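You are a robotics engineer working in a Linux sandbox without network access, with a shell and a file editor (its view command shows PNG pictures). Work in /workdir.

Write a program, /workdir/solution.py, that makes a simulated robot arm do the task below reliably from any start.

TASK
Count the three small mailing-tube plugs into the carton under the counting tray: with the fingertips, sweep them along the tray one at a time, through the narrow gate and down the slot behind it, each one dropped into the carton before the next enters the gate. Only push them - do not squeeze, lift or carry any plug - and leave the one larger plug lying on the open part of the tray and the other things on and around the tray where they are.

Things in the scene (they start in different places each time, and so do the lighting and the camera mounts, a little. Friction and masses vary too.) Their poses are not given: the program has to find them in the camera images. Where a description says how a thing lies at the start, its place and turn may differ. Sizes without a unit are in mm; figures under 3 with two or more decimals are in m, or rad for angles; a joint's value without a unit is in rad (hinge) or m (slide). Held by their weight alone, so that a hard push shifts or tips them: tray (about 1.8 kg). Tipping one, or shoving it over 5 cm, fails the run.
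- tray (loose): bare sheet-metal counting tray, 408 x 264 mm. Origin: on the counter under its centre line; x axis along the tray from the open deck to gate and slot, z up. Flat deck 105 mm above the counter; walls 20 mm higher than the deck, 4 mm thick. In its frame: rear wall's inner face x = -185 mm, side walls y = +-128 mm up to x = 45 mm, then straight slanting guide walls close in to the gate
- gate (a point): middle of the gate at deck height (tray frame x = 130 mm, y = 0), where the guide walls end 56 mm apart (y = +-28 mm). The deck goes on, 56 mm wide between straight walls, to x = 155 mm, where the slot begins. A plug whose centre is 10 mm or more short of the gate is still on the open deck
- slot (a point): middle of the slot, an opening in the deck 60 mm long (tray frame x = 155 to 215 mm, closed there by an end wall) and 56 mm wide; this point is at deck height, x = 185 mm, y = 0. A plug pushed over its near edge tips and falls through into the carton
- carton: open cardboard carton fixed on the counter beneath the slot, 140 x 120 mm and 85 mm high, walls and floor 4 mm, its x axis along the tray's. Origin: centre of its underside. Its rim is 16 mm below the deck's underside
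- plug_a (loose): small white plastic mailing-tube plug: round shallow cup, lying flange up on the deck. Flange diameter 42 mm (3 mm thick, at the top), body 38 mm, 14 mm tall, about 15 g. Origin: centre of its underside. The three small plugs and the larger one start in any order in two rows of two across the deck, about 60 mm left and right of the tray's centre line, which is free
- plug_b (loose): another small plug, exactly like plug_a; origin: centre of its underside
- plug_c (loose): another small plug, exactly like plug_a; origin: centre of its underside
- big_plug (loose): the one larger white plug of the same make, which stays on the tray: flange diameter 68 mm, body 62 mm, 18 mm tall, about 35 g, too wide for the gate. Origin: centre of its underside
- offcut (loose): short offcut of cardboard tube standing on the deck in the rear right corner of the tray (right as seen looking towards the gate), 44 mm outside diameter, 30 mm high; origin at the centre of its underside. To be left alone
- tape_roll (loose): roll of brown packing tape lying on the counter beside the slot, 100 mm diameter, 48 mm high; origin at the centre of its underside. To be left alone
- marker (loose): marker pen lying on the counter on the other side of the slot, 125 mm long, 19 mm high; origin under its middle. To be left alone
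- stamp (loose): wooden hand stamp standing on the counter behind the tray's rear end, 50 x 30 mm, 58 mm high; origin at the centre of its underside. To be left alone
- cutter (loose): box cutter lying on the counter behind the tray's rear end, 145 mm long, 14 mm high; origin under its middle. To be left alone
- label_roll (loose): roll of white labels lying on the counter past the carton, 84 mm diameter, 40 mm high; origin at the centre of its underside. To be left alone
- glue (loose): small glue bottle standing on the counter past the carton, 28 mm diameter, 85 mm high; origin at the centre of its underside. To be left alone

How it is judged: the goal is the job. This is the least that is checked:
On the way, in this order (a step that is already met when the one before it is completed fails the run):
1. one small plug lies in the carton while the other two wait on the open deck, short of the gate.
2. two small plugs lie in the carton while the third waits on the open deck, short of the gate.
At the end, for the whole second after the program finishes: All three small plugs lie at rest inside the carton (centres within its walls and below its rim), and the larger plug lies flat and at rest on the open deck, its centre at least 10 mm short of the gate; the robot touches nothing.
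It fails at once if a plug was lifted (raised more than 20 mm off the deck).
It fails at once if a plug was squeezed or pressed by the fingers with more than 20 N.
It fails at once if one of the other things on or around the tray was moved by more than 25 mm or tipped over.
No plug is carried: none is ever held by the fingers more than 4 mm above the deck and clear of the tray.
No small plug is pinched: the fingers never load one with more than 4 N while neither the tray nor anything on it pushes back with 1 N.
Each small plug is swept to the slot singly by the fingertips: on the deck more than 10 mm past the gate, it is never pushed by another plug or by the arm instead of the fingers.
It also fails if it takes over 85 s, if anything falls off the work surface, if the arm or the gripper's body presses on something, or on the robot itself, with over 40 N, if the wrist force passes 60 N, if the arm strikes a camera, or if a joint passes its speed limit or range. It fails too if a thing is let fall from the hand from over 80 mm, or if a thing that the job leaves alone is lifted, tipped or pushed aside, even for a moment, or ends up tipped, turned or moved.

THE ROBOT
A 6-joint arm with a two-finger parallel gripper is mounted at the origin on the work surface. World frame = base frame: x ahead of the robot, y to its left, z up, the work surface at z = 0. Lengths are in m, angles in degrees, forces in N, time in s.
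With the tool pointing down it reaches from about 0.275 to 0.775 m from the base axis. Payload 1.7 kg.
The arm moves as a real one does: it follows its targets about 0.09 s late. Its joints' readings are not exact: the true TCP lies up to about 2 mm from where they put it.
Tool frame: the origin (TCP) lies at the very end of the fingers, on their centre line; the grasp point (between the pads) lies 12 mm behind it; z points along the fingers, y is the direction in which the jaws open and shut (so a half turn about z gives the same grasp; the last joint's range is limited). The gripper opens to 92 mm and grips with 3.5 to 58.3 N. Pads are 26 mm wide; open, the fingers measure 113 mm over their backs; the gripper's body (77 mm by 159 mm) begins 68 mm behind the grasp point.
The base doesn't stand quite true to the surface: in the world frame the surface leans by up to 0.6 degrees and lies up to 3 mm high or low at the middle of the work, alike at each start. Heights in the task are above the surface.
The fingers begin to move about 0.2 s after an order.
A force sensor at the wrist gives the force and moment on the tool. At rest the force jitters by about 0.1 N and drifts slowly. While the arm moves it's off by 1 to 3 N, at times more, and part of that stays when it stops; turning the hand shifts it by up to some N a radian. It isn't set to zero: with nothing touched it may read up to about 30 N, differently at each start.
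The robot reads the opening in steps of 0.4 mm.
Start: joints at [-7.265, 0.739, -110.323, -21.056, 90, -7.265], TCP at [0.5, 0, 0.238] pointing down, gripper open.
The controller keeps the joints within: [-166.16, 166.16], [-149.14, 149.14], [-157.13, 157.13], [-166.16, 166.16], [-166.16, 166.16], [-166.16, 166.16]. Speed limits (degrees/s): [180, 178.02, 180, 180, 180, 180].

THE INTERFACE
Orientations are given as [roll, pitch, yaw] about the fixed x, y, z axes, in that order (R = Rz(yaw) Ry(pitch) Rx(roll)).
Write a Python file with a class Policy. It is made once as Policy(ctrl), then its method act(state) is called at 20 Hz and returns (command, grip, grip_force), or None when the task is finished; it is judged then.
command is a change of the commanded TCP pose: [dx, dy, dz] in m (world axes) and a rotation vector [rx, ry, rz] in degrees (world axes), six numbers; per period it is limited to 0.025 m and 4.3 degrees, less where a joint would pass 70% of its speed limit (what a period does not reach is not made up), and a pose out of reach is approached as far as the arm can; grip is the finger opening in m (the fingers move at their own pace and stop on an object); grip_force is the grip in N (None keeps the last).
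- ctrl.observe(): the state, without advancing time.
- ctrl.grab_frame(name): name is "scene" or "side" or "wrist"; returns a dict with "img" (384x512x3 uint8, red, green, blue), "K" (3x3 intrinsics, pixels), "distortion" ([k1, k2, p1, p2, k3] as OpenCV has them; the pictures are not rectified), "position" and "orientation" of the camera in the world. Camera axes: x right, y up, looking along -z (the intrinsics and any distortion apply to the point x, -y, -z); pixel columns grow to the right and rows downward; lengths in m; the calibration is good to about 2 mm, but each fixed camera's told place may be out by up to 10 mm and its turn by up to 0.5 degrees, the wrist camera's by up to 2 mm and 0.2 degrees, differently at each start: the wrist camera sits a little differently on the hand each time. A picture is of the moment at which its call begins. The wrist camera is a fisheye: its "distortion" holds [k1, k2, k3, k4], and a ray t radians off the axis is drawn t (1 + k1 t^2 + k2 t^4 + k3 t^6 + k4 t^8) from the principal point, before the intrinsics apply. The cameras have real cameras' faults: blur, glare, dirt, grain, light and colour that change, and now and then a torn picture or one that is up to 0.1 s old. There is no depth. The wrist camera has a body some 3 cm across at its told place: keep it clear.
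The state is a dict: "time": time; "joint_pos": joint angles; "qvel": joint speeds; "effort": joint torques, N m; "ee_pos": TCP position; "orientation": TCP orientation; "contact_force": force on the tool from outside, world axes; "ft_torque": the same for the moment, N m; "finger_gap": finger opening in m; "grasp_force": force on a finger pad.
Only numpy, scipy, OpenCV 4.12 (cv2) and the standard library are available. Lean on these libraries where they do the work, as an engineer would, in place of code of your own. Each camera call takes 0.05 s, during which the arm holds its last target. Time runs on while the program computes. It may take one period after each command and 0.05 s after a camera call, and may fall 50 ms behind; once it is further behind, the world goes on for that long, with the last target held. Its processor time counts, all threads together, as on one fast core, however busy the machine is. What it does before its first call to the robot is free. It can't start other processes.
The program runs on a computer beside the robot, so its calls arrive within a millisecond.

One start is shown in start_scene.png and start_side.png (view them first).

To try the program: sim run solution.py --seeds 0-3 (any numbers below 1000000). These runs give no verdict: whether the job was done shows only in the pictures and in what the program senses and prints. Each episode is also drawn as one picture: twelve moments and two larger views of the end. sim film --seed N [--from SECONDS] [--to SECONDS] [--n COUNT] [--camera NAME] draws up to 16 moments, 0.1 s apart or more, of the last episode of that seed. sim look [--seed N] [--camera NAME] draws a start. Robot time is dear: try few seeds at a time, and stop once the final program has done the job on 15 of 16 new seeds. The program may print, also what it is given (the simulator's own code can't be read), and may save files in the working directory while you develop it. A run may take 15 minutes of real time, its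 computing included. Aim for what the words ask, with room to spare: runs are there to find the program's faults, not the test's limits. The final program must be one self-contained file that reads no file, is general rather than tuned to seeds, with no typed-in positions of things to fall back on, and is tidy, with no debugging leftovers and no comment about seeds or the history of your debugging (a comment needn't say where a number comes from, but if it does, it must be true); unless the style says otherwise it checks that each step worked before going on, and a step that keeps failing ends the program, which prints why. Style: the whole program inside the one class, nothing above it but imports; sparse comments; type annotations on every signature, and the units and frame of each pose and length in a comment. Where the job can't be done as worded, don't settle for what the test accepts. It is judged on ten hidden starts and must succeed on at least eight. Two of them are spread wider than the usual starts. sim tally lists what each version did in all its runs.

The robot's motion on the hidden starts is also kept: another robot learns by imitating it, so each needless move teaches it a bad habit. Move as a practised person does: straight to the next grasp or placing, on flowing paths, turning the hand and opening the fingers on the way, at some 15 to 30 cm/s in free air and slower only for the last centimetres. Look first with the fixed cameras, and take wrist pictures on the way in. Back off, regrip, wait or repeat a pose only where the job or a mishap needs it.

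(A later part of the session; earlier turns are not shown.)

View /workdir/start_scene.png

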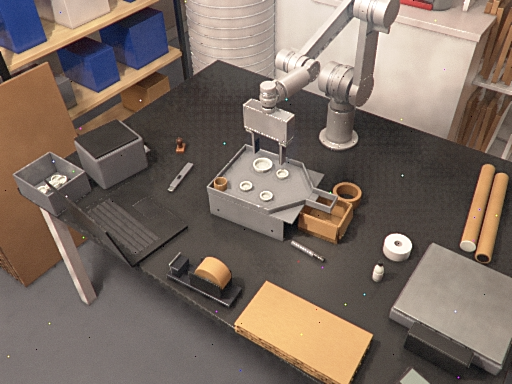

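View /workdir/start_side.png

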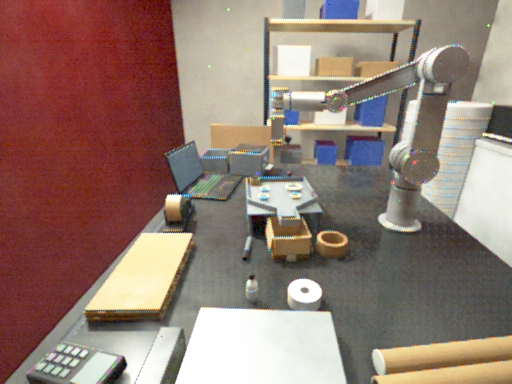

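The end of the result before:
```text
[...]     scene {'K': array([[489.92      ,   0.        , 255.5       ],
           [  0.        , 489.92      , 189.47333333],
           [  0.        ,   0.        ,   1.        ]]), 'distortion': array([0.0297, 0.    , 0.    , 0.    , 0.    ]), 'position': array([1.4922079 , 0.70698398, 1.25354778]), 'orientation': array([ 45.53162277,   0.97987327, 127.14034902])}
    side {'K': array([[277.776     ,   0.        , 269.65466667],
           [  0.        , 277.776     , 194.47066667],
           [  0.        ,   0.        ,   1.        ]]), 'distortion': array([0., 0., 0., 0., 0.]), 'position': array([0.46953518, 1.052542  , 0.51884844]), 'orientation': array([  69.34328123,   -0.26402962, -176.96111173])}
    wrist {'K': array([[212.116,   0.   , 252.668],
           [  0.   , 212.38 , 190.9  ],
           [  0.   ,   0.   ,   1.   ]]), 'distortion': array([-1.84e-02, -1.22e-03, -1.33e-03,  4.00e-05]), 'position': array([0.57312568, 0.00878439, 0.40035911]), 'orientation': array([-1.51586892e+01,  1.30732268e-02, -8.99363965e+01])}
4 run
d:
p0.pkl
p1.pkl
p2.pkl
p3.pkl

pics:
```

```bash
cd /workdir; cat > v.py <<'E'
import pickle,cv2,numpy as np
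P=[pickle.load(open(f'd/p{i}.pkl','rb')) for i in range(4)]
def g(ims): return cv2.cvtColor(np.vstack([np.hstack(ims[:2]),np.hstack(ims[2:])]),cv2.COLOR_RGB2BGR)
cv2.imwrite('w.png',g([cv2.resize(p['wrist'][0]['img'],None,fx=2,fy=2,interpolation=cv2.INTER_CUBIC) for p in P]))
cv2.imwrite('s.png',g([cv2.resize(p['scene'][0]['img'][100:280,170:410],None,fx=4,fy=4,interpolation=cv2.INTER_CUBIC) for p in P]))
cv2.imwrite('i.png',g([cv2.resize(p['side'][0]['img'][140:290,190:390],None,fx=4,fy=4,interpolation=cv2.INTER_CUBIC) for p in P]))
E
python3 v.py
```

View /workdir/w.png

View /workdir/s.png

View /workdir/i.png

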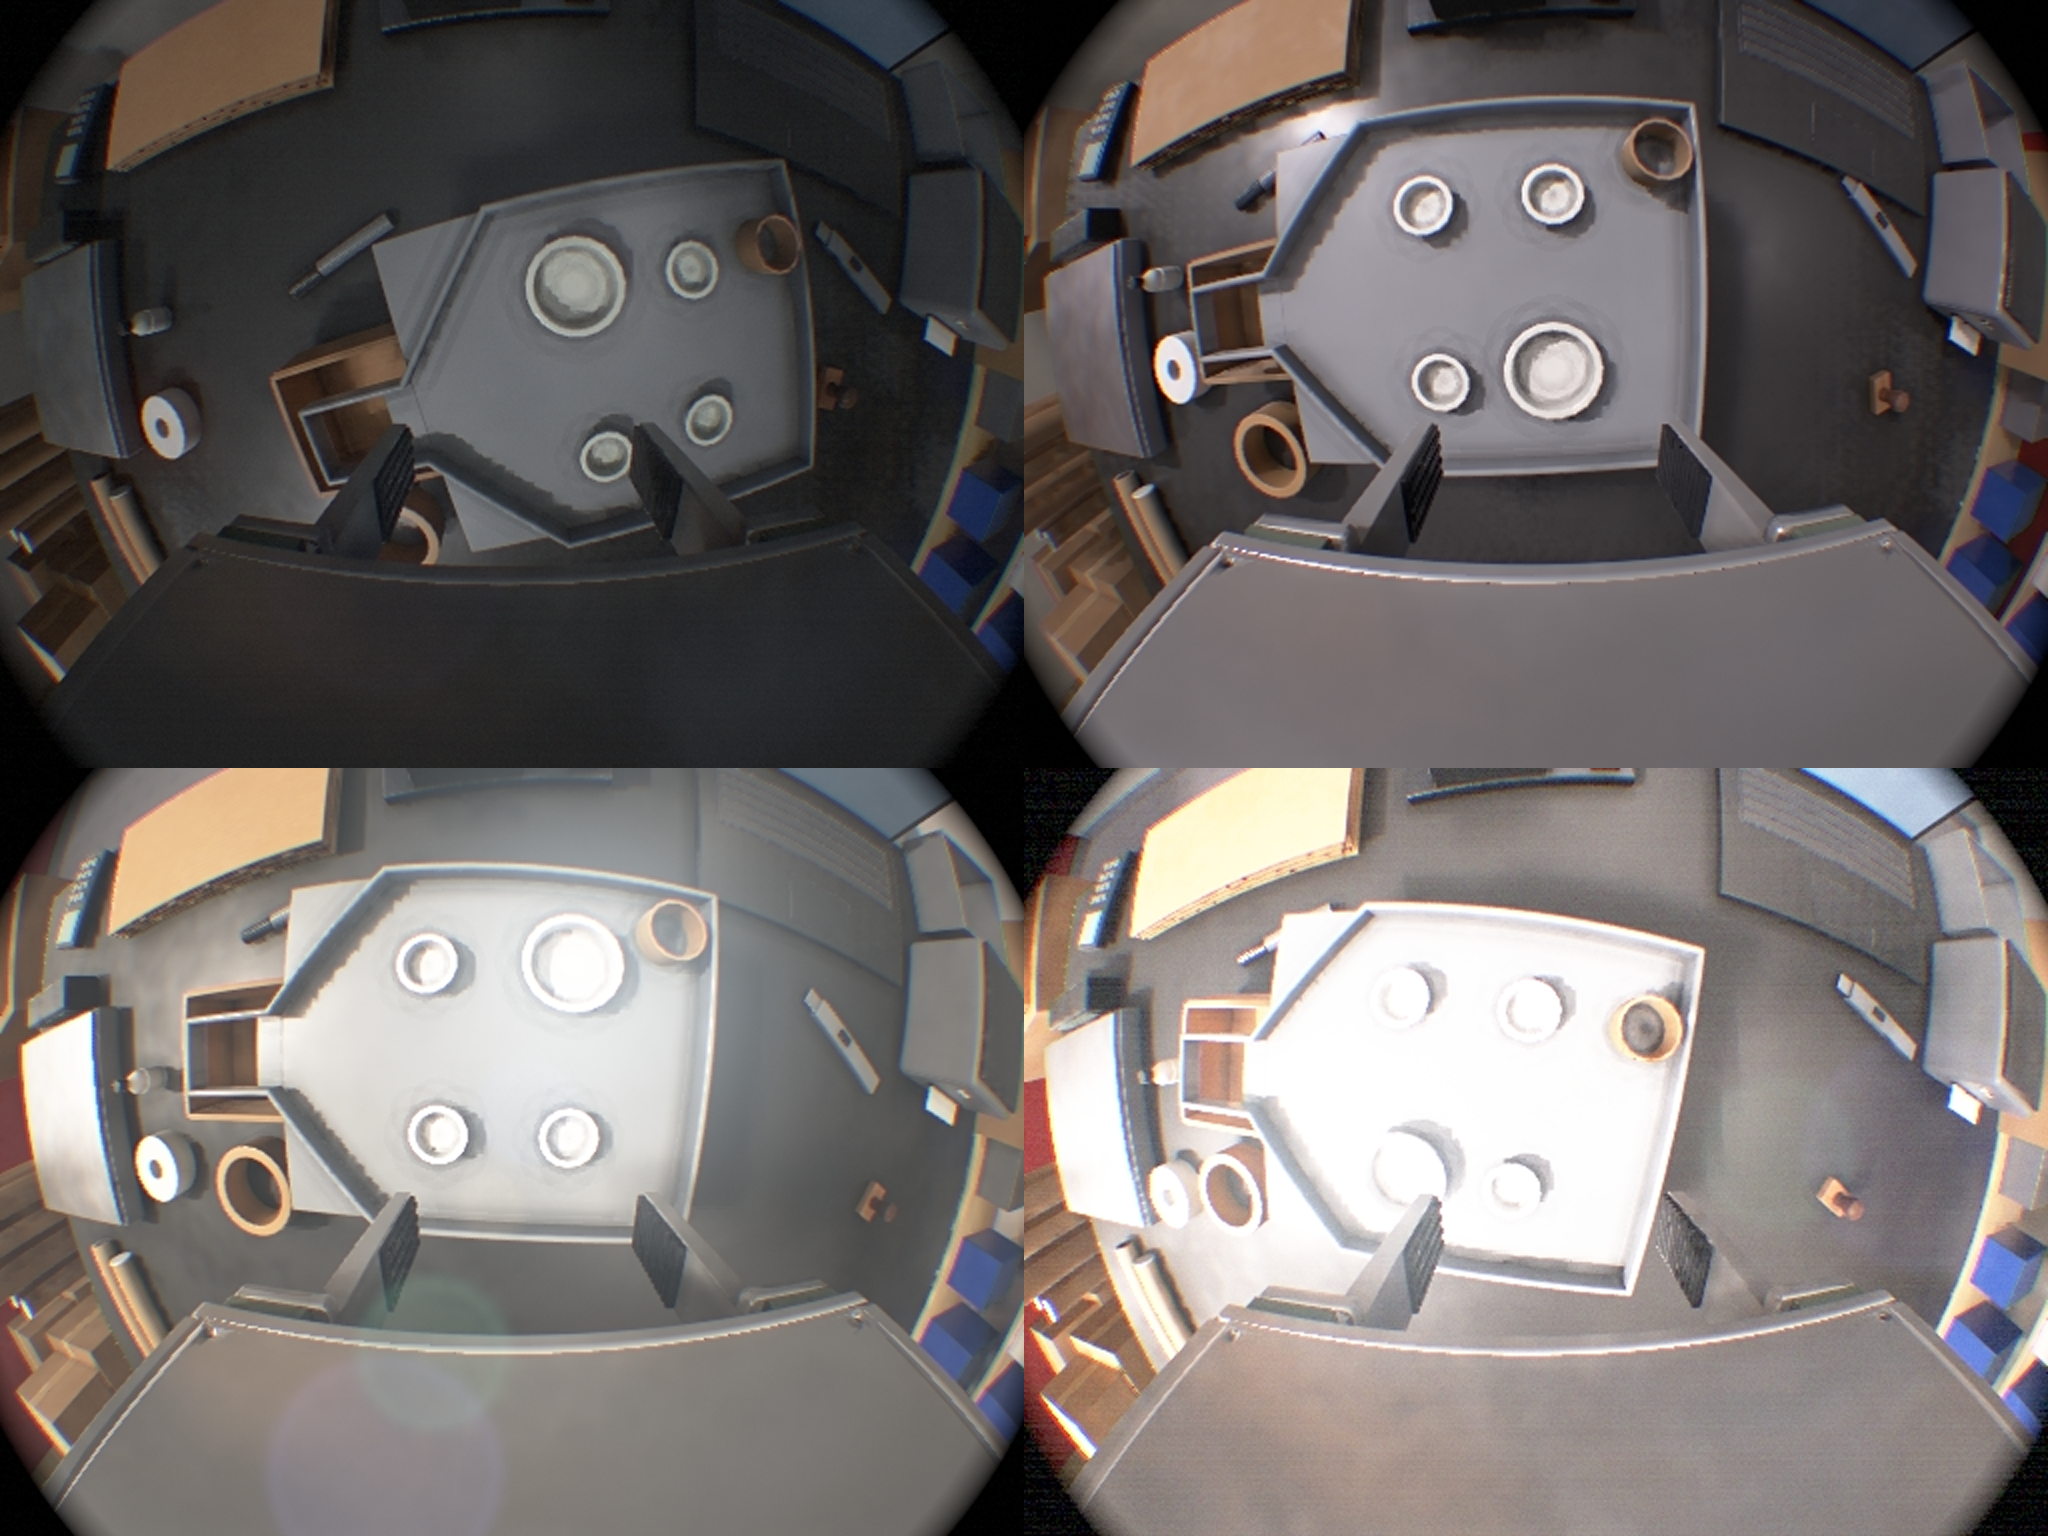

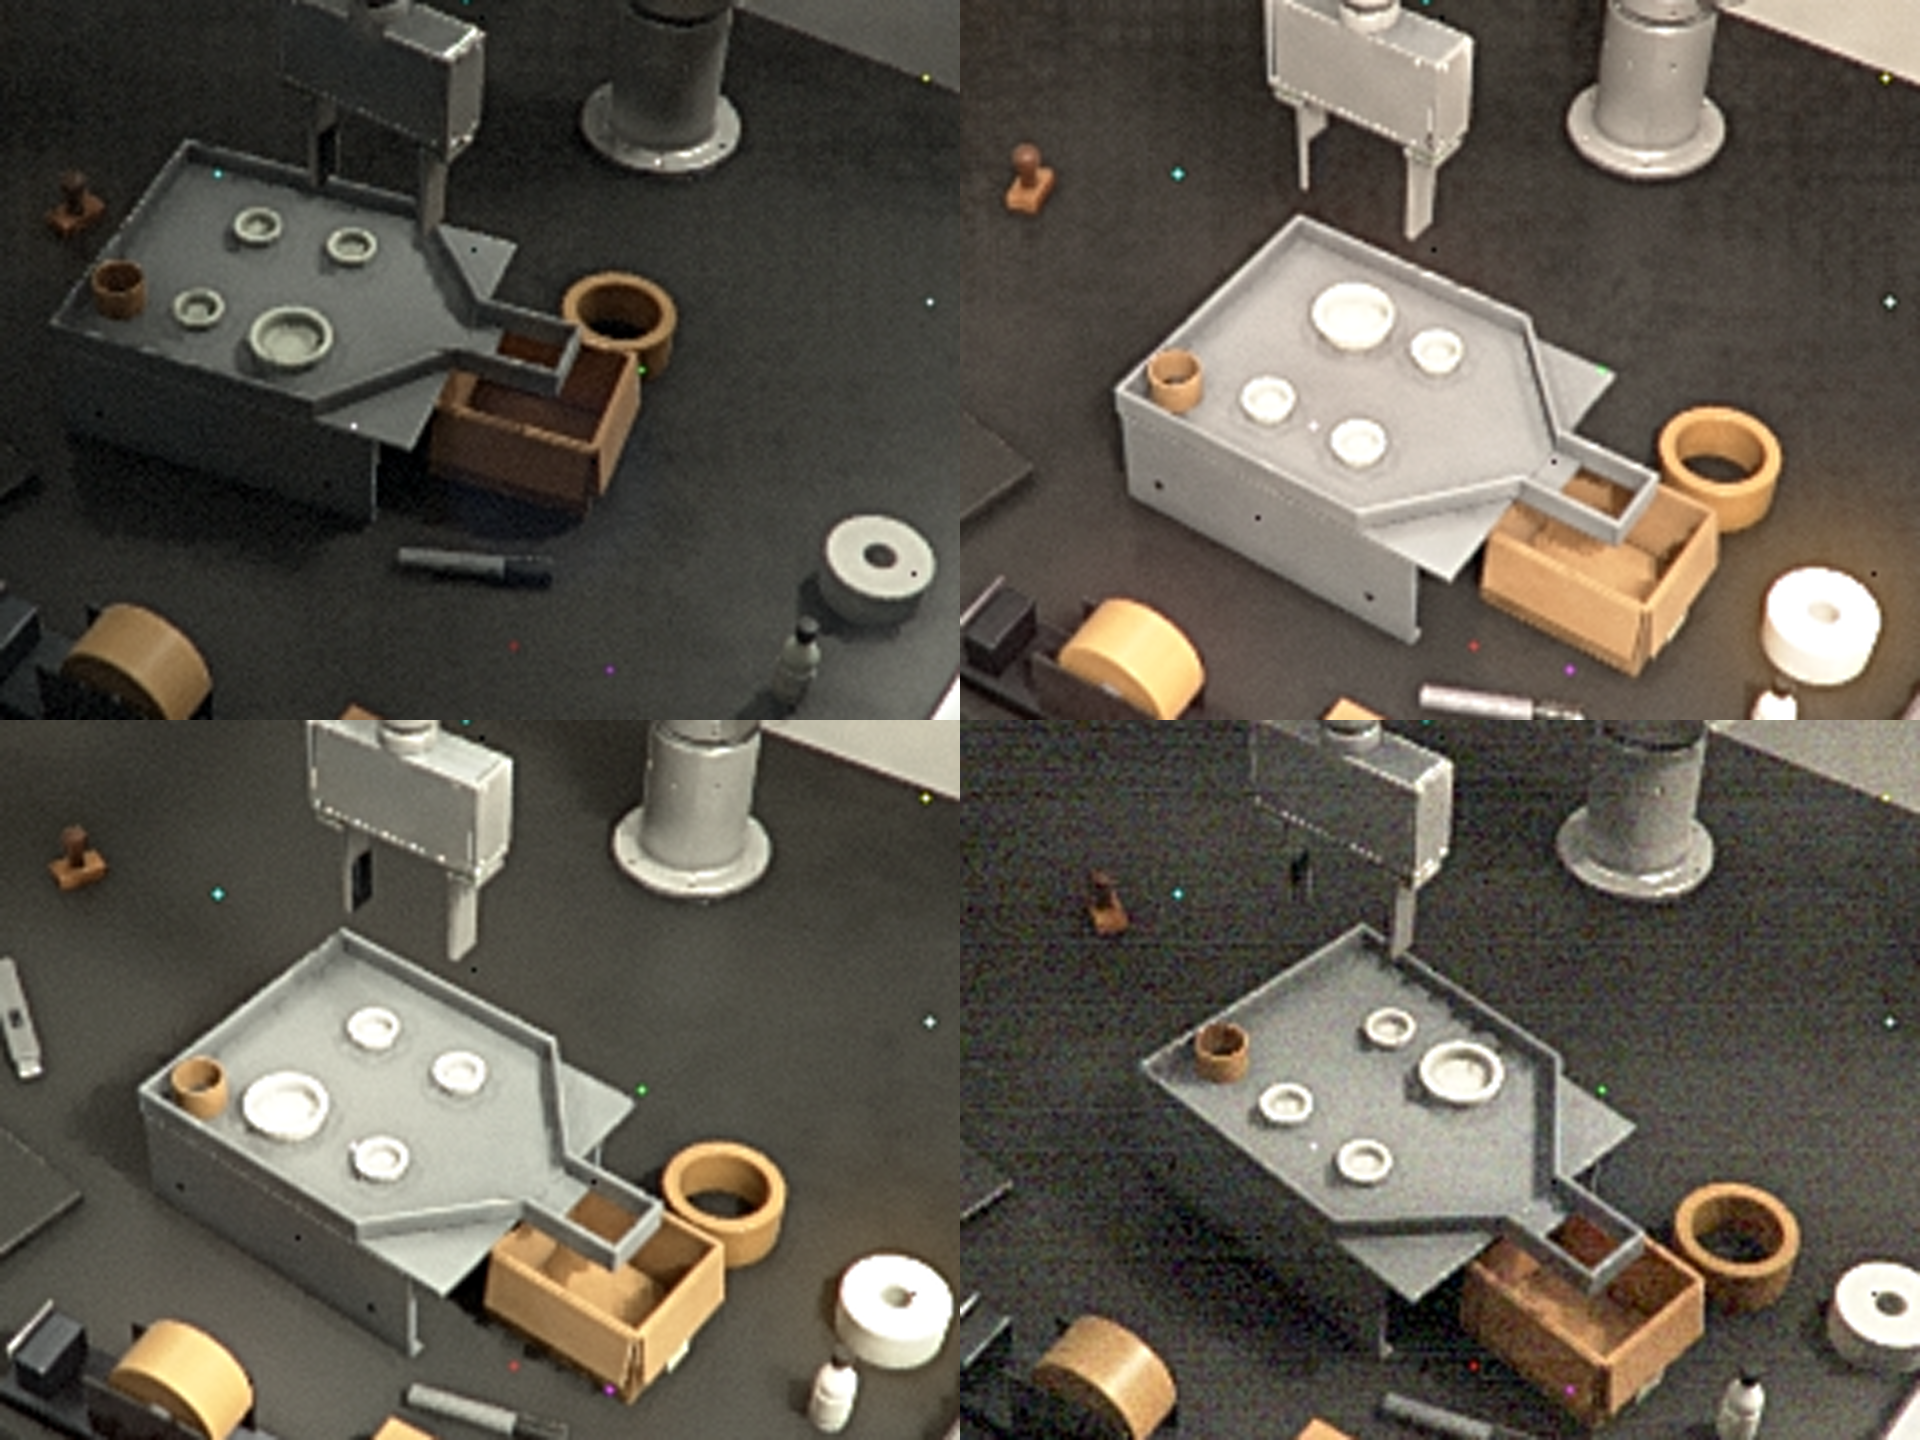

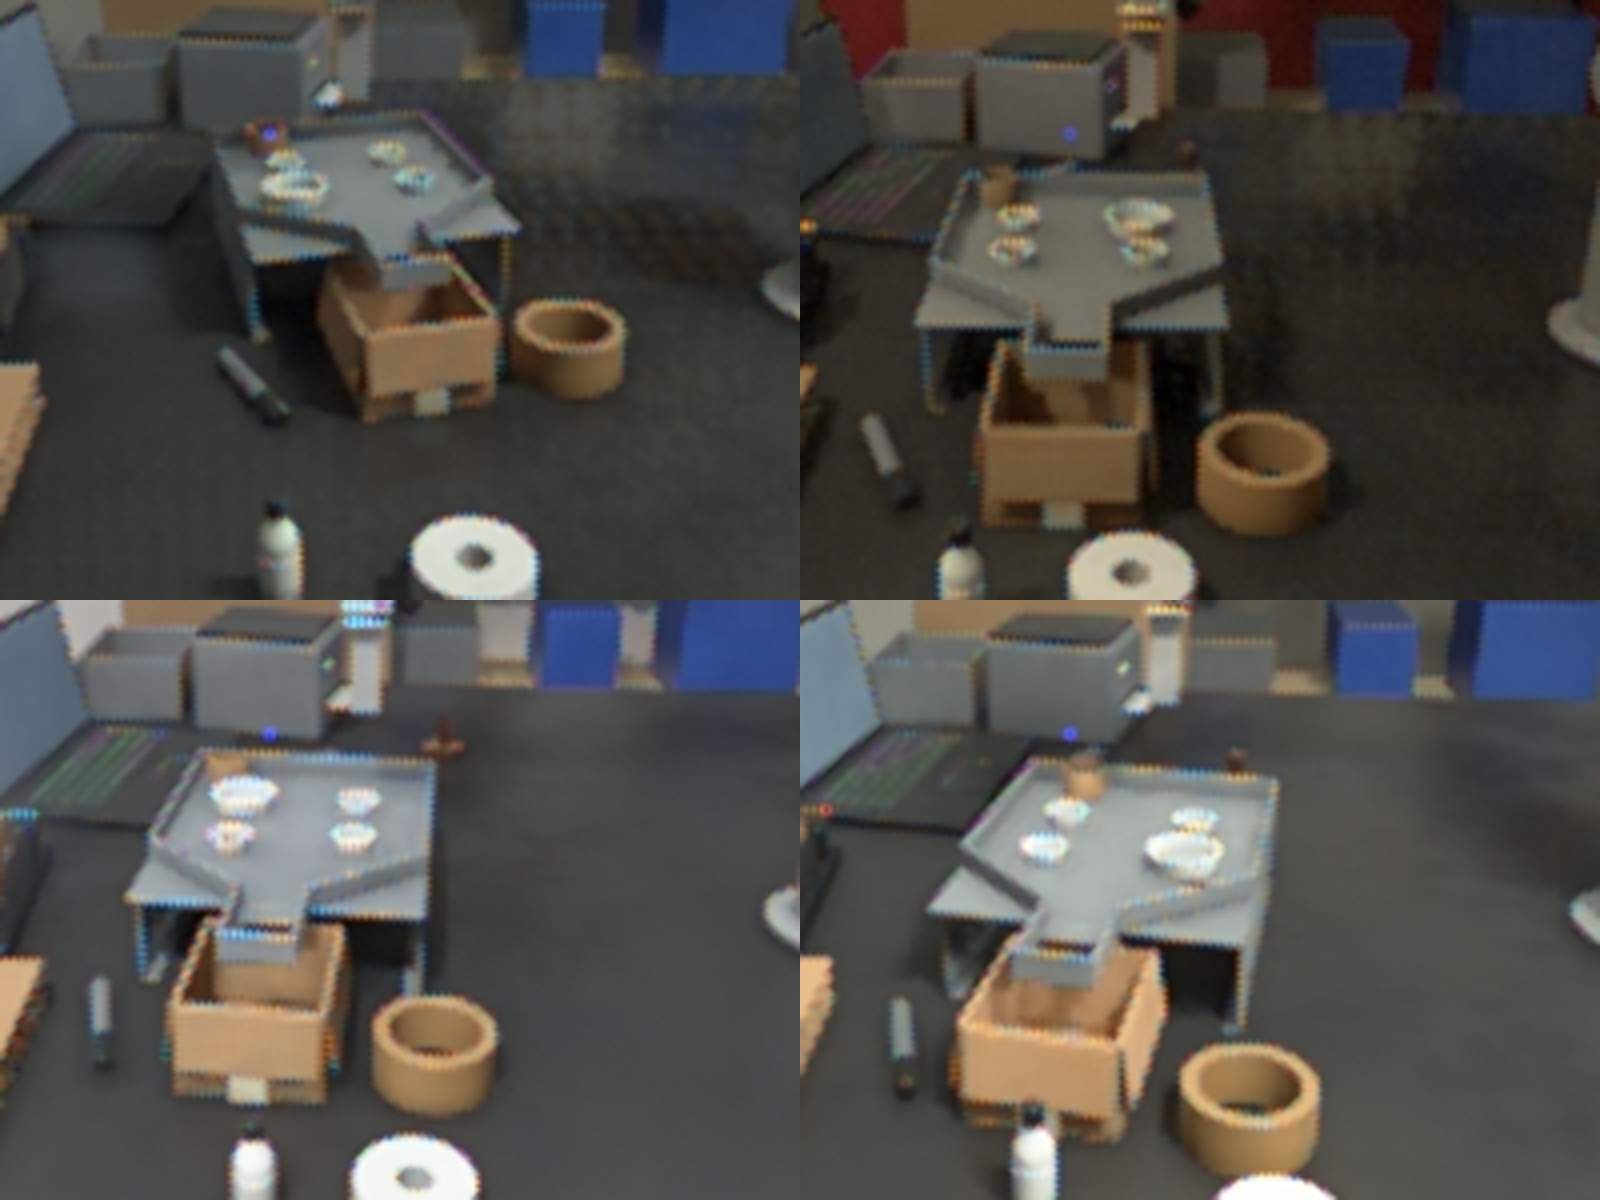

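```bash
cd /workdir; cat > probe.py <<'E'
import numpy as np, cv2, pickle, time, os
class Policy:
    def __init__(self, ctrl):
        self.c=ctrl; self.n=0
    def act(self, s):
        out={'s':s}
        for n in ['scene','wrist']:
            out[n]=[self.c.grab_frame(n) for _ in range(3)]
        i=len([f for f in os.listdir('/workdir/d') if f.startswith('p')])
        pickle.dump(out,open(f'/workdir/d/p{i}.pkl','wb'))
        print(i,[round(f['img'].mean(),1) for n in ['scene','wrist'] for f in out[n]])
        return None
E
sim run probe.py --seeds 4-15 | grep -v -e peaks -e printed; cat > v.py <<'E'
import pickle,cv2,numpy as np
P=[pickle.load(open(f'd/p{i}.pkl','rb')) for i in range(4,16)]
def g(ims): return cv2.cvtColor(np.vstack([np.hstack(ims[i:i+4]) for i in range(0,12,4)]),cv2.COLOR_RGB2BGR)
cv2.imwrite('w.png',g([p['wrist'][0]['img'] for p in P]))
cv2.imwrite('s.png',g([cv2.resize(p['scene'][0]['img'][100:280,170:410],None,fx=2,fy=2,interpolation=cv2.INTER_CUBIC) for p in P]))
E
python3 v.py
```

View /workdir/w.png

View /workdir/s.png

```text
seed 4: ran (1.6 s)
    5 [np.float64(111.0), np.float64(110.8), np.float64(116.3), np.float64(120.4), np.float64(120.4), np.float64(119.2)]
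seed 5: ran (1.6 s)
    4 [np.float64(104.5), np.float64(111.3), np.float64(110.7), np.float64(50.0), np.float64(50.0), np.float64(52.5)]
seed 6: ran (1.6 s)
    7 [np.float64(82.3), np.float64(80.7), np.float64(101.5), np.float64(135.3), np.float64(132.1), np.float64(138.6)]
seed 7: ran (1.6 s)
    6 [np.float64(103.8), np.float64(103.9), np.float64(101.2), np.float64(110.1), np.float64(104.2), np.float64(104.0)]
seed 8: ran (1.6 s)
    8 [np.float64(127.1), np.float64(124.5), np.float64(127.1), np.float64(124.3), np.float64(124.4), np.float64(131.0)]
seed 9: ran (1.6 s)
    10 [np.float64(97.5), np.float64(95.3), np.float64(91.6), np.float64(125.0), np.float64(124.7), np.float64(128.0)]
seed 10: ran (1.6 s)
    9 [np.float64(60.5), np.float64(60.6), np.float64(75.3), np.float64(123.2), np.float64(123.2), np.float64(123.2)]
seed 11: ran (1.6 s)
    11 [np.float64(91.5), np.float64(91.5), np.float64(91.5), np.float64(118.9), np.float64(119.7), np.float64(120.1)]
seed 12: ran (1.6 s)
    13 [np.float64(107.8), np.float64(147.8), np.float64(120.8), np.float64(50.8), np.float64(47.8), np.float64(50.3)]
seed 13: ran (1.6 s)
    12 [np.float64(124.9), np.float64(125.1), np.float64(125.0), np.float64(129.1), np.float64(129.1), np.float64(129.1)]
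seed 14: ran (1.6 s)
    14 [np.float64(126.8), np.float64(116.7), np.float64(114.4), np.float64(128.7), np.float64(128.7), np.float64(128.6)]
seed 15: ran (1.6 s)
    15 [np.float64(99.1), np.float64(98.9), np.float64(107.8), np.float64(147.1), np.float64(147.1), np.float64(147.2)]
12 run
```

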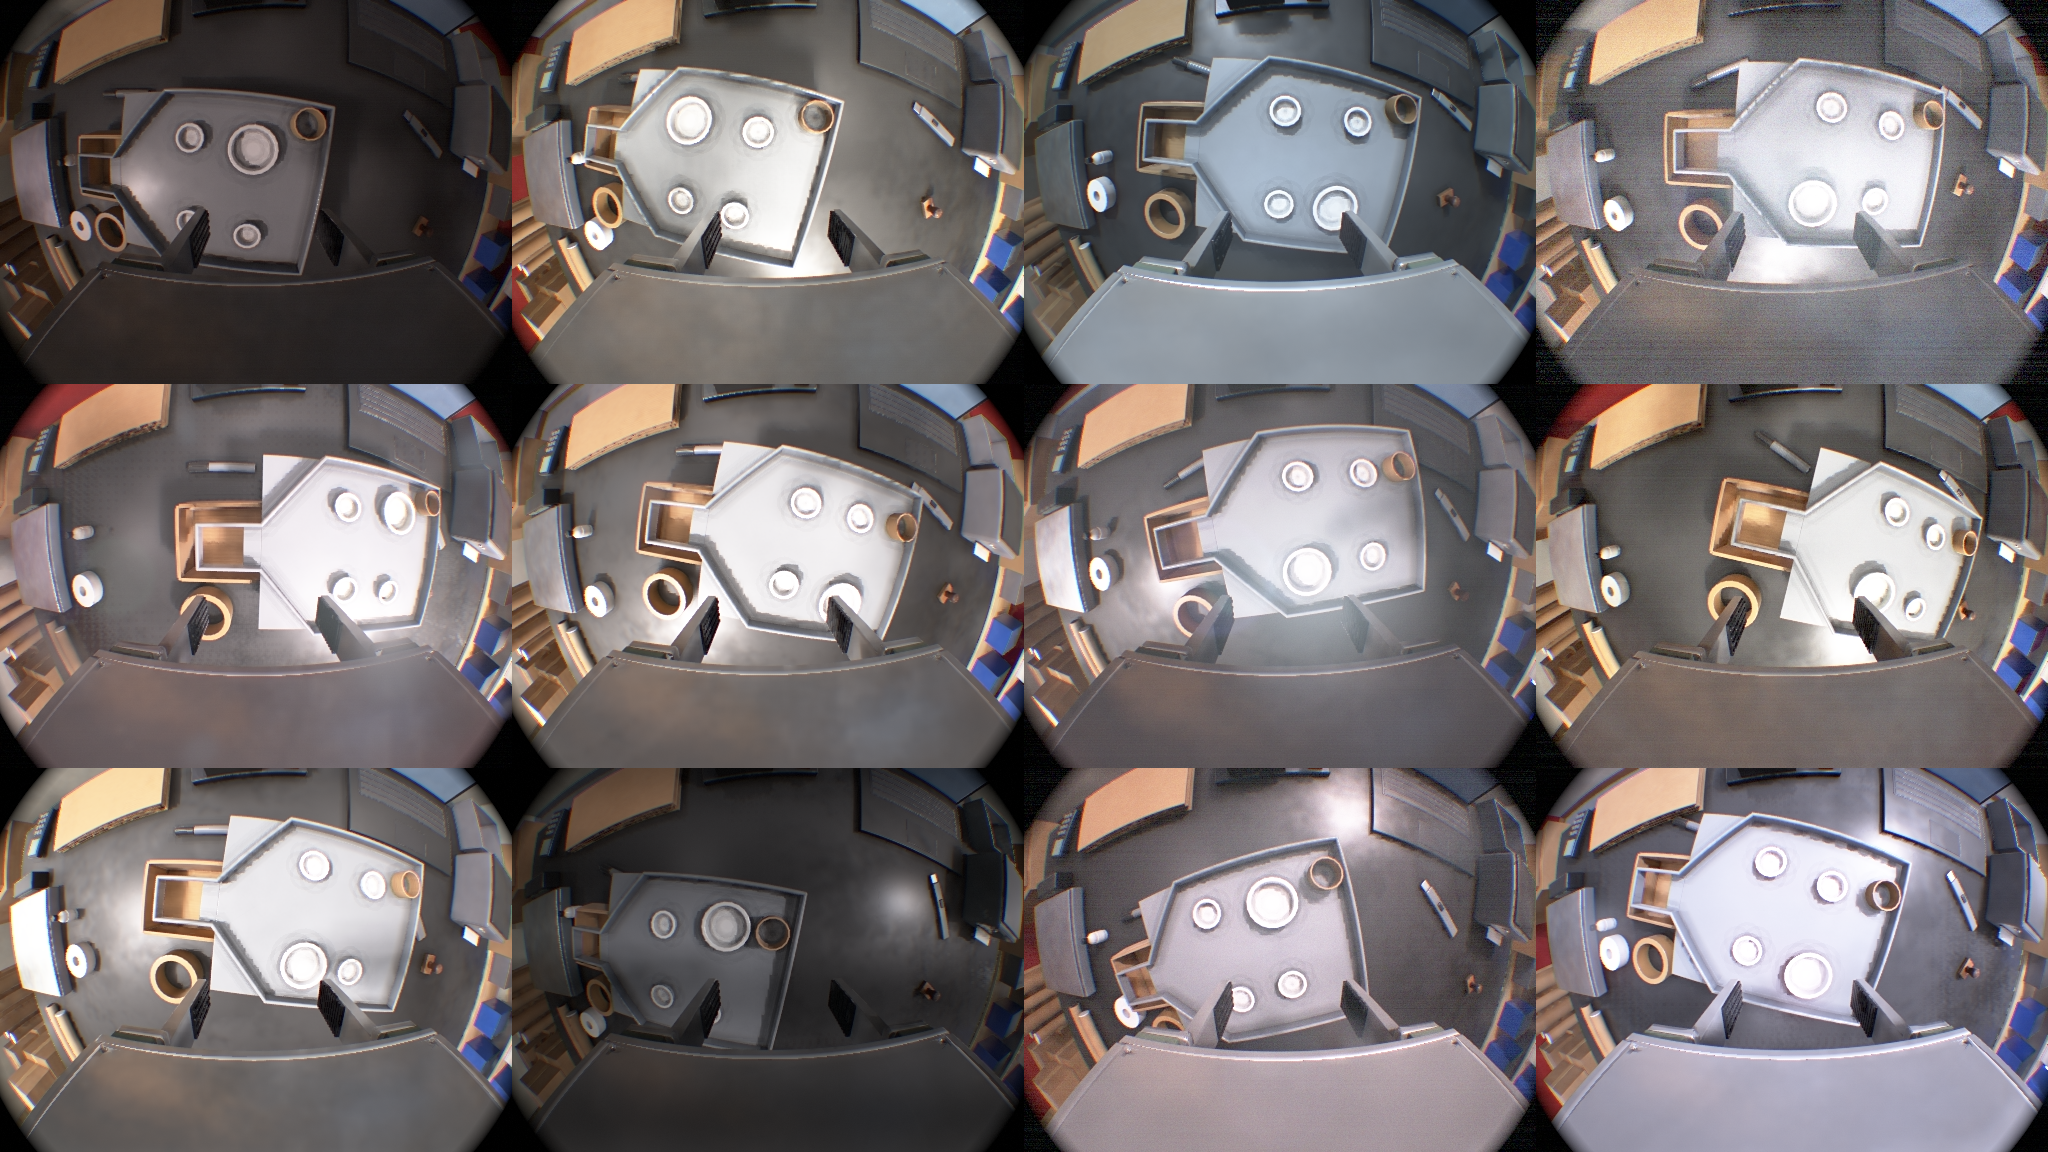

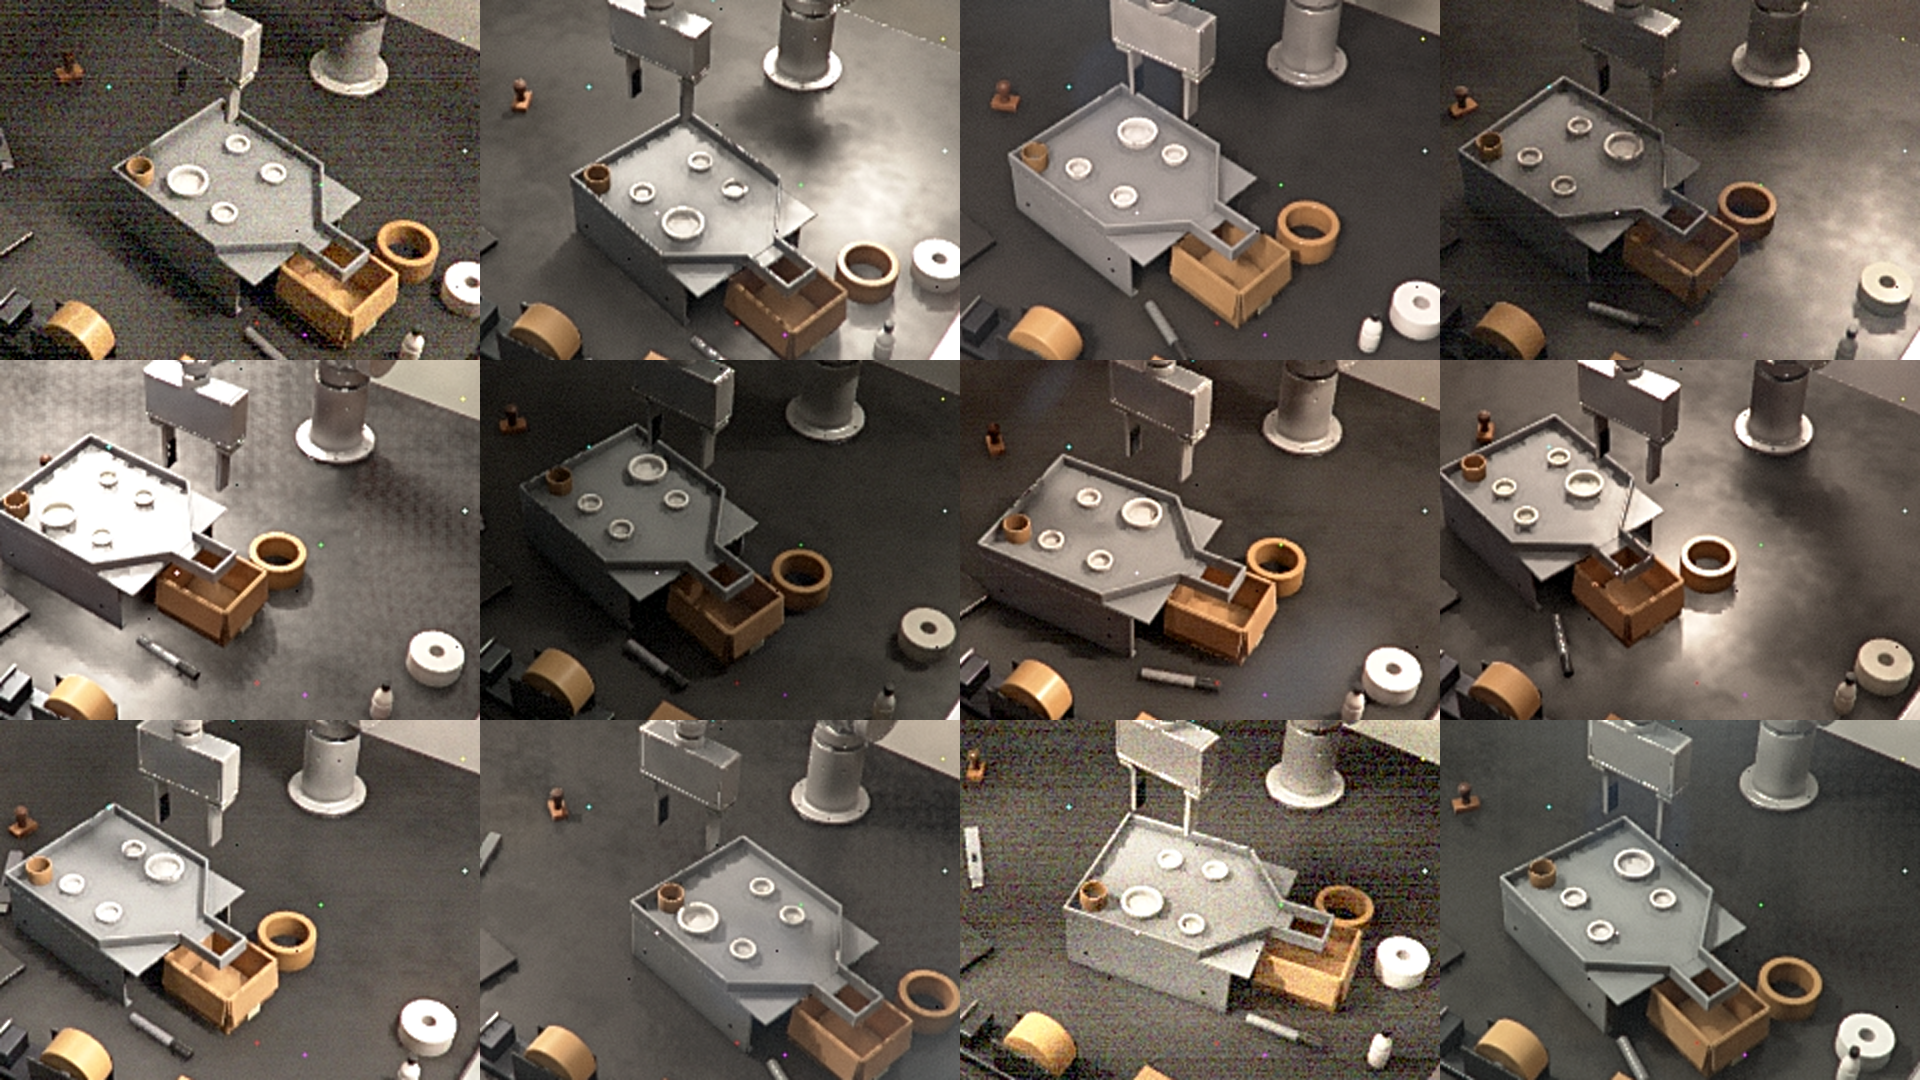

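```bash
cd /workdir; cat > lib.py <<'E'
import pickle,cv2,numpy as np
from scipy.spatial.transform import Rotation as Rot
def load(i): return pickle.load(open(f'd/p{i}.pkl','rb'))
def ortho(f,T,z,x0,y0,w,h,res,img=None):
    R=Rot.from_euler('xyz',f['orientation'],degrees=True).as_matrix()@np.diag([1,-1,-1])
    A=T[:3]@np.array([[res,0,x0],[0,res,y0],[0,0,z],[0,0,1.]]); A[:,2]-=f['position']
    H=R.T@A
    m=cv2.fisheye if len(f['distortion'])==4 else cv2
    a,b=m.initUndistortRectifyMap(f['K'],f['distortion'],np.linalg.inv(H),np.eye(3),(w,h),cv2.CV_32FC1)
    return cv2.remap(f['img'] if img is None else img,a,b,cv2.INTER_CUBIC)
def grid(ims,n):
    ims=list(ims)
    while len(ims)%n: ims.append(np.zeros_like(ims[0]))
    g=np.vstack([np.hstack(ims[i:i+n]) for i in range(0,len(ims),n)])
    return cv2.cvtColor(g,cv2.COLOR_RGB2BGR) if g.ndim==3 else g
E
cat > v.py <<'E'
from lib import *
ims=[]
for i in [0,3,8,11,13,14]:
    p=load(i)
    for n in ['wrist','scene']:
        ims.append(ortho(p[n][0],np.eye(4),.122,.3,-.33,500,660,.001))
cv2.imwrite('o.png',grid(ims,4))
E
python3 v.py
```

View /workdir/o.png

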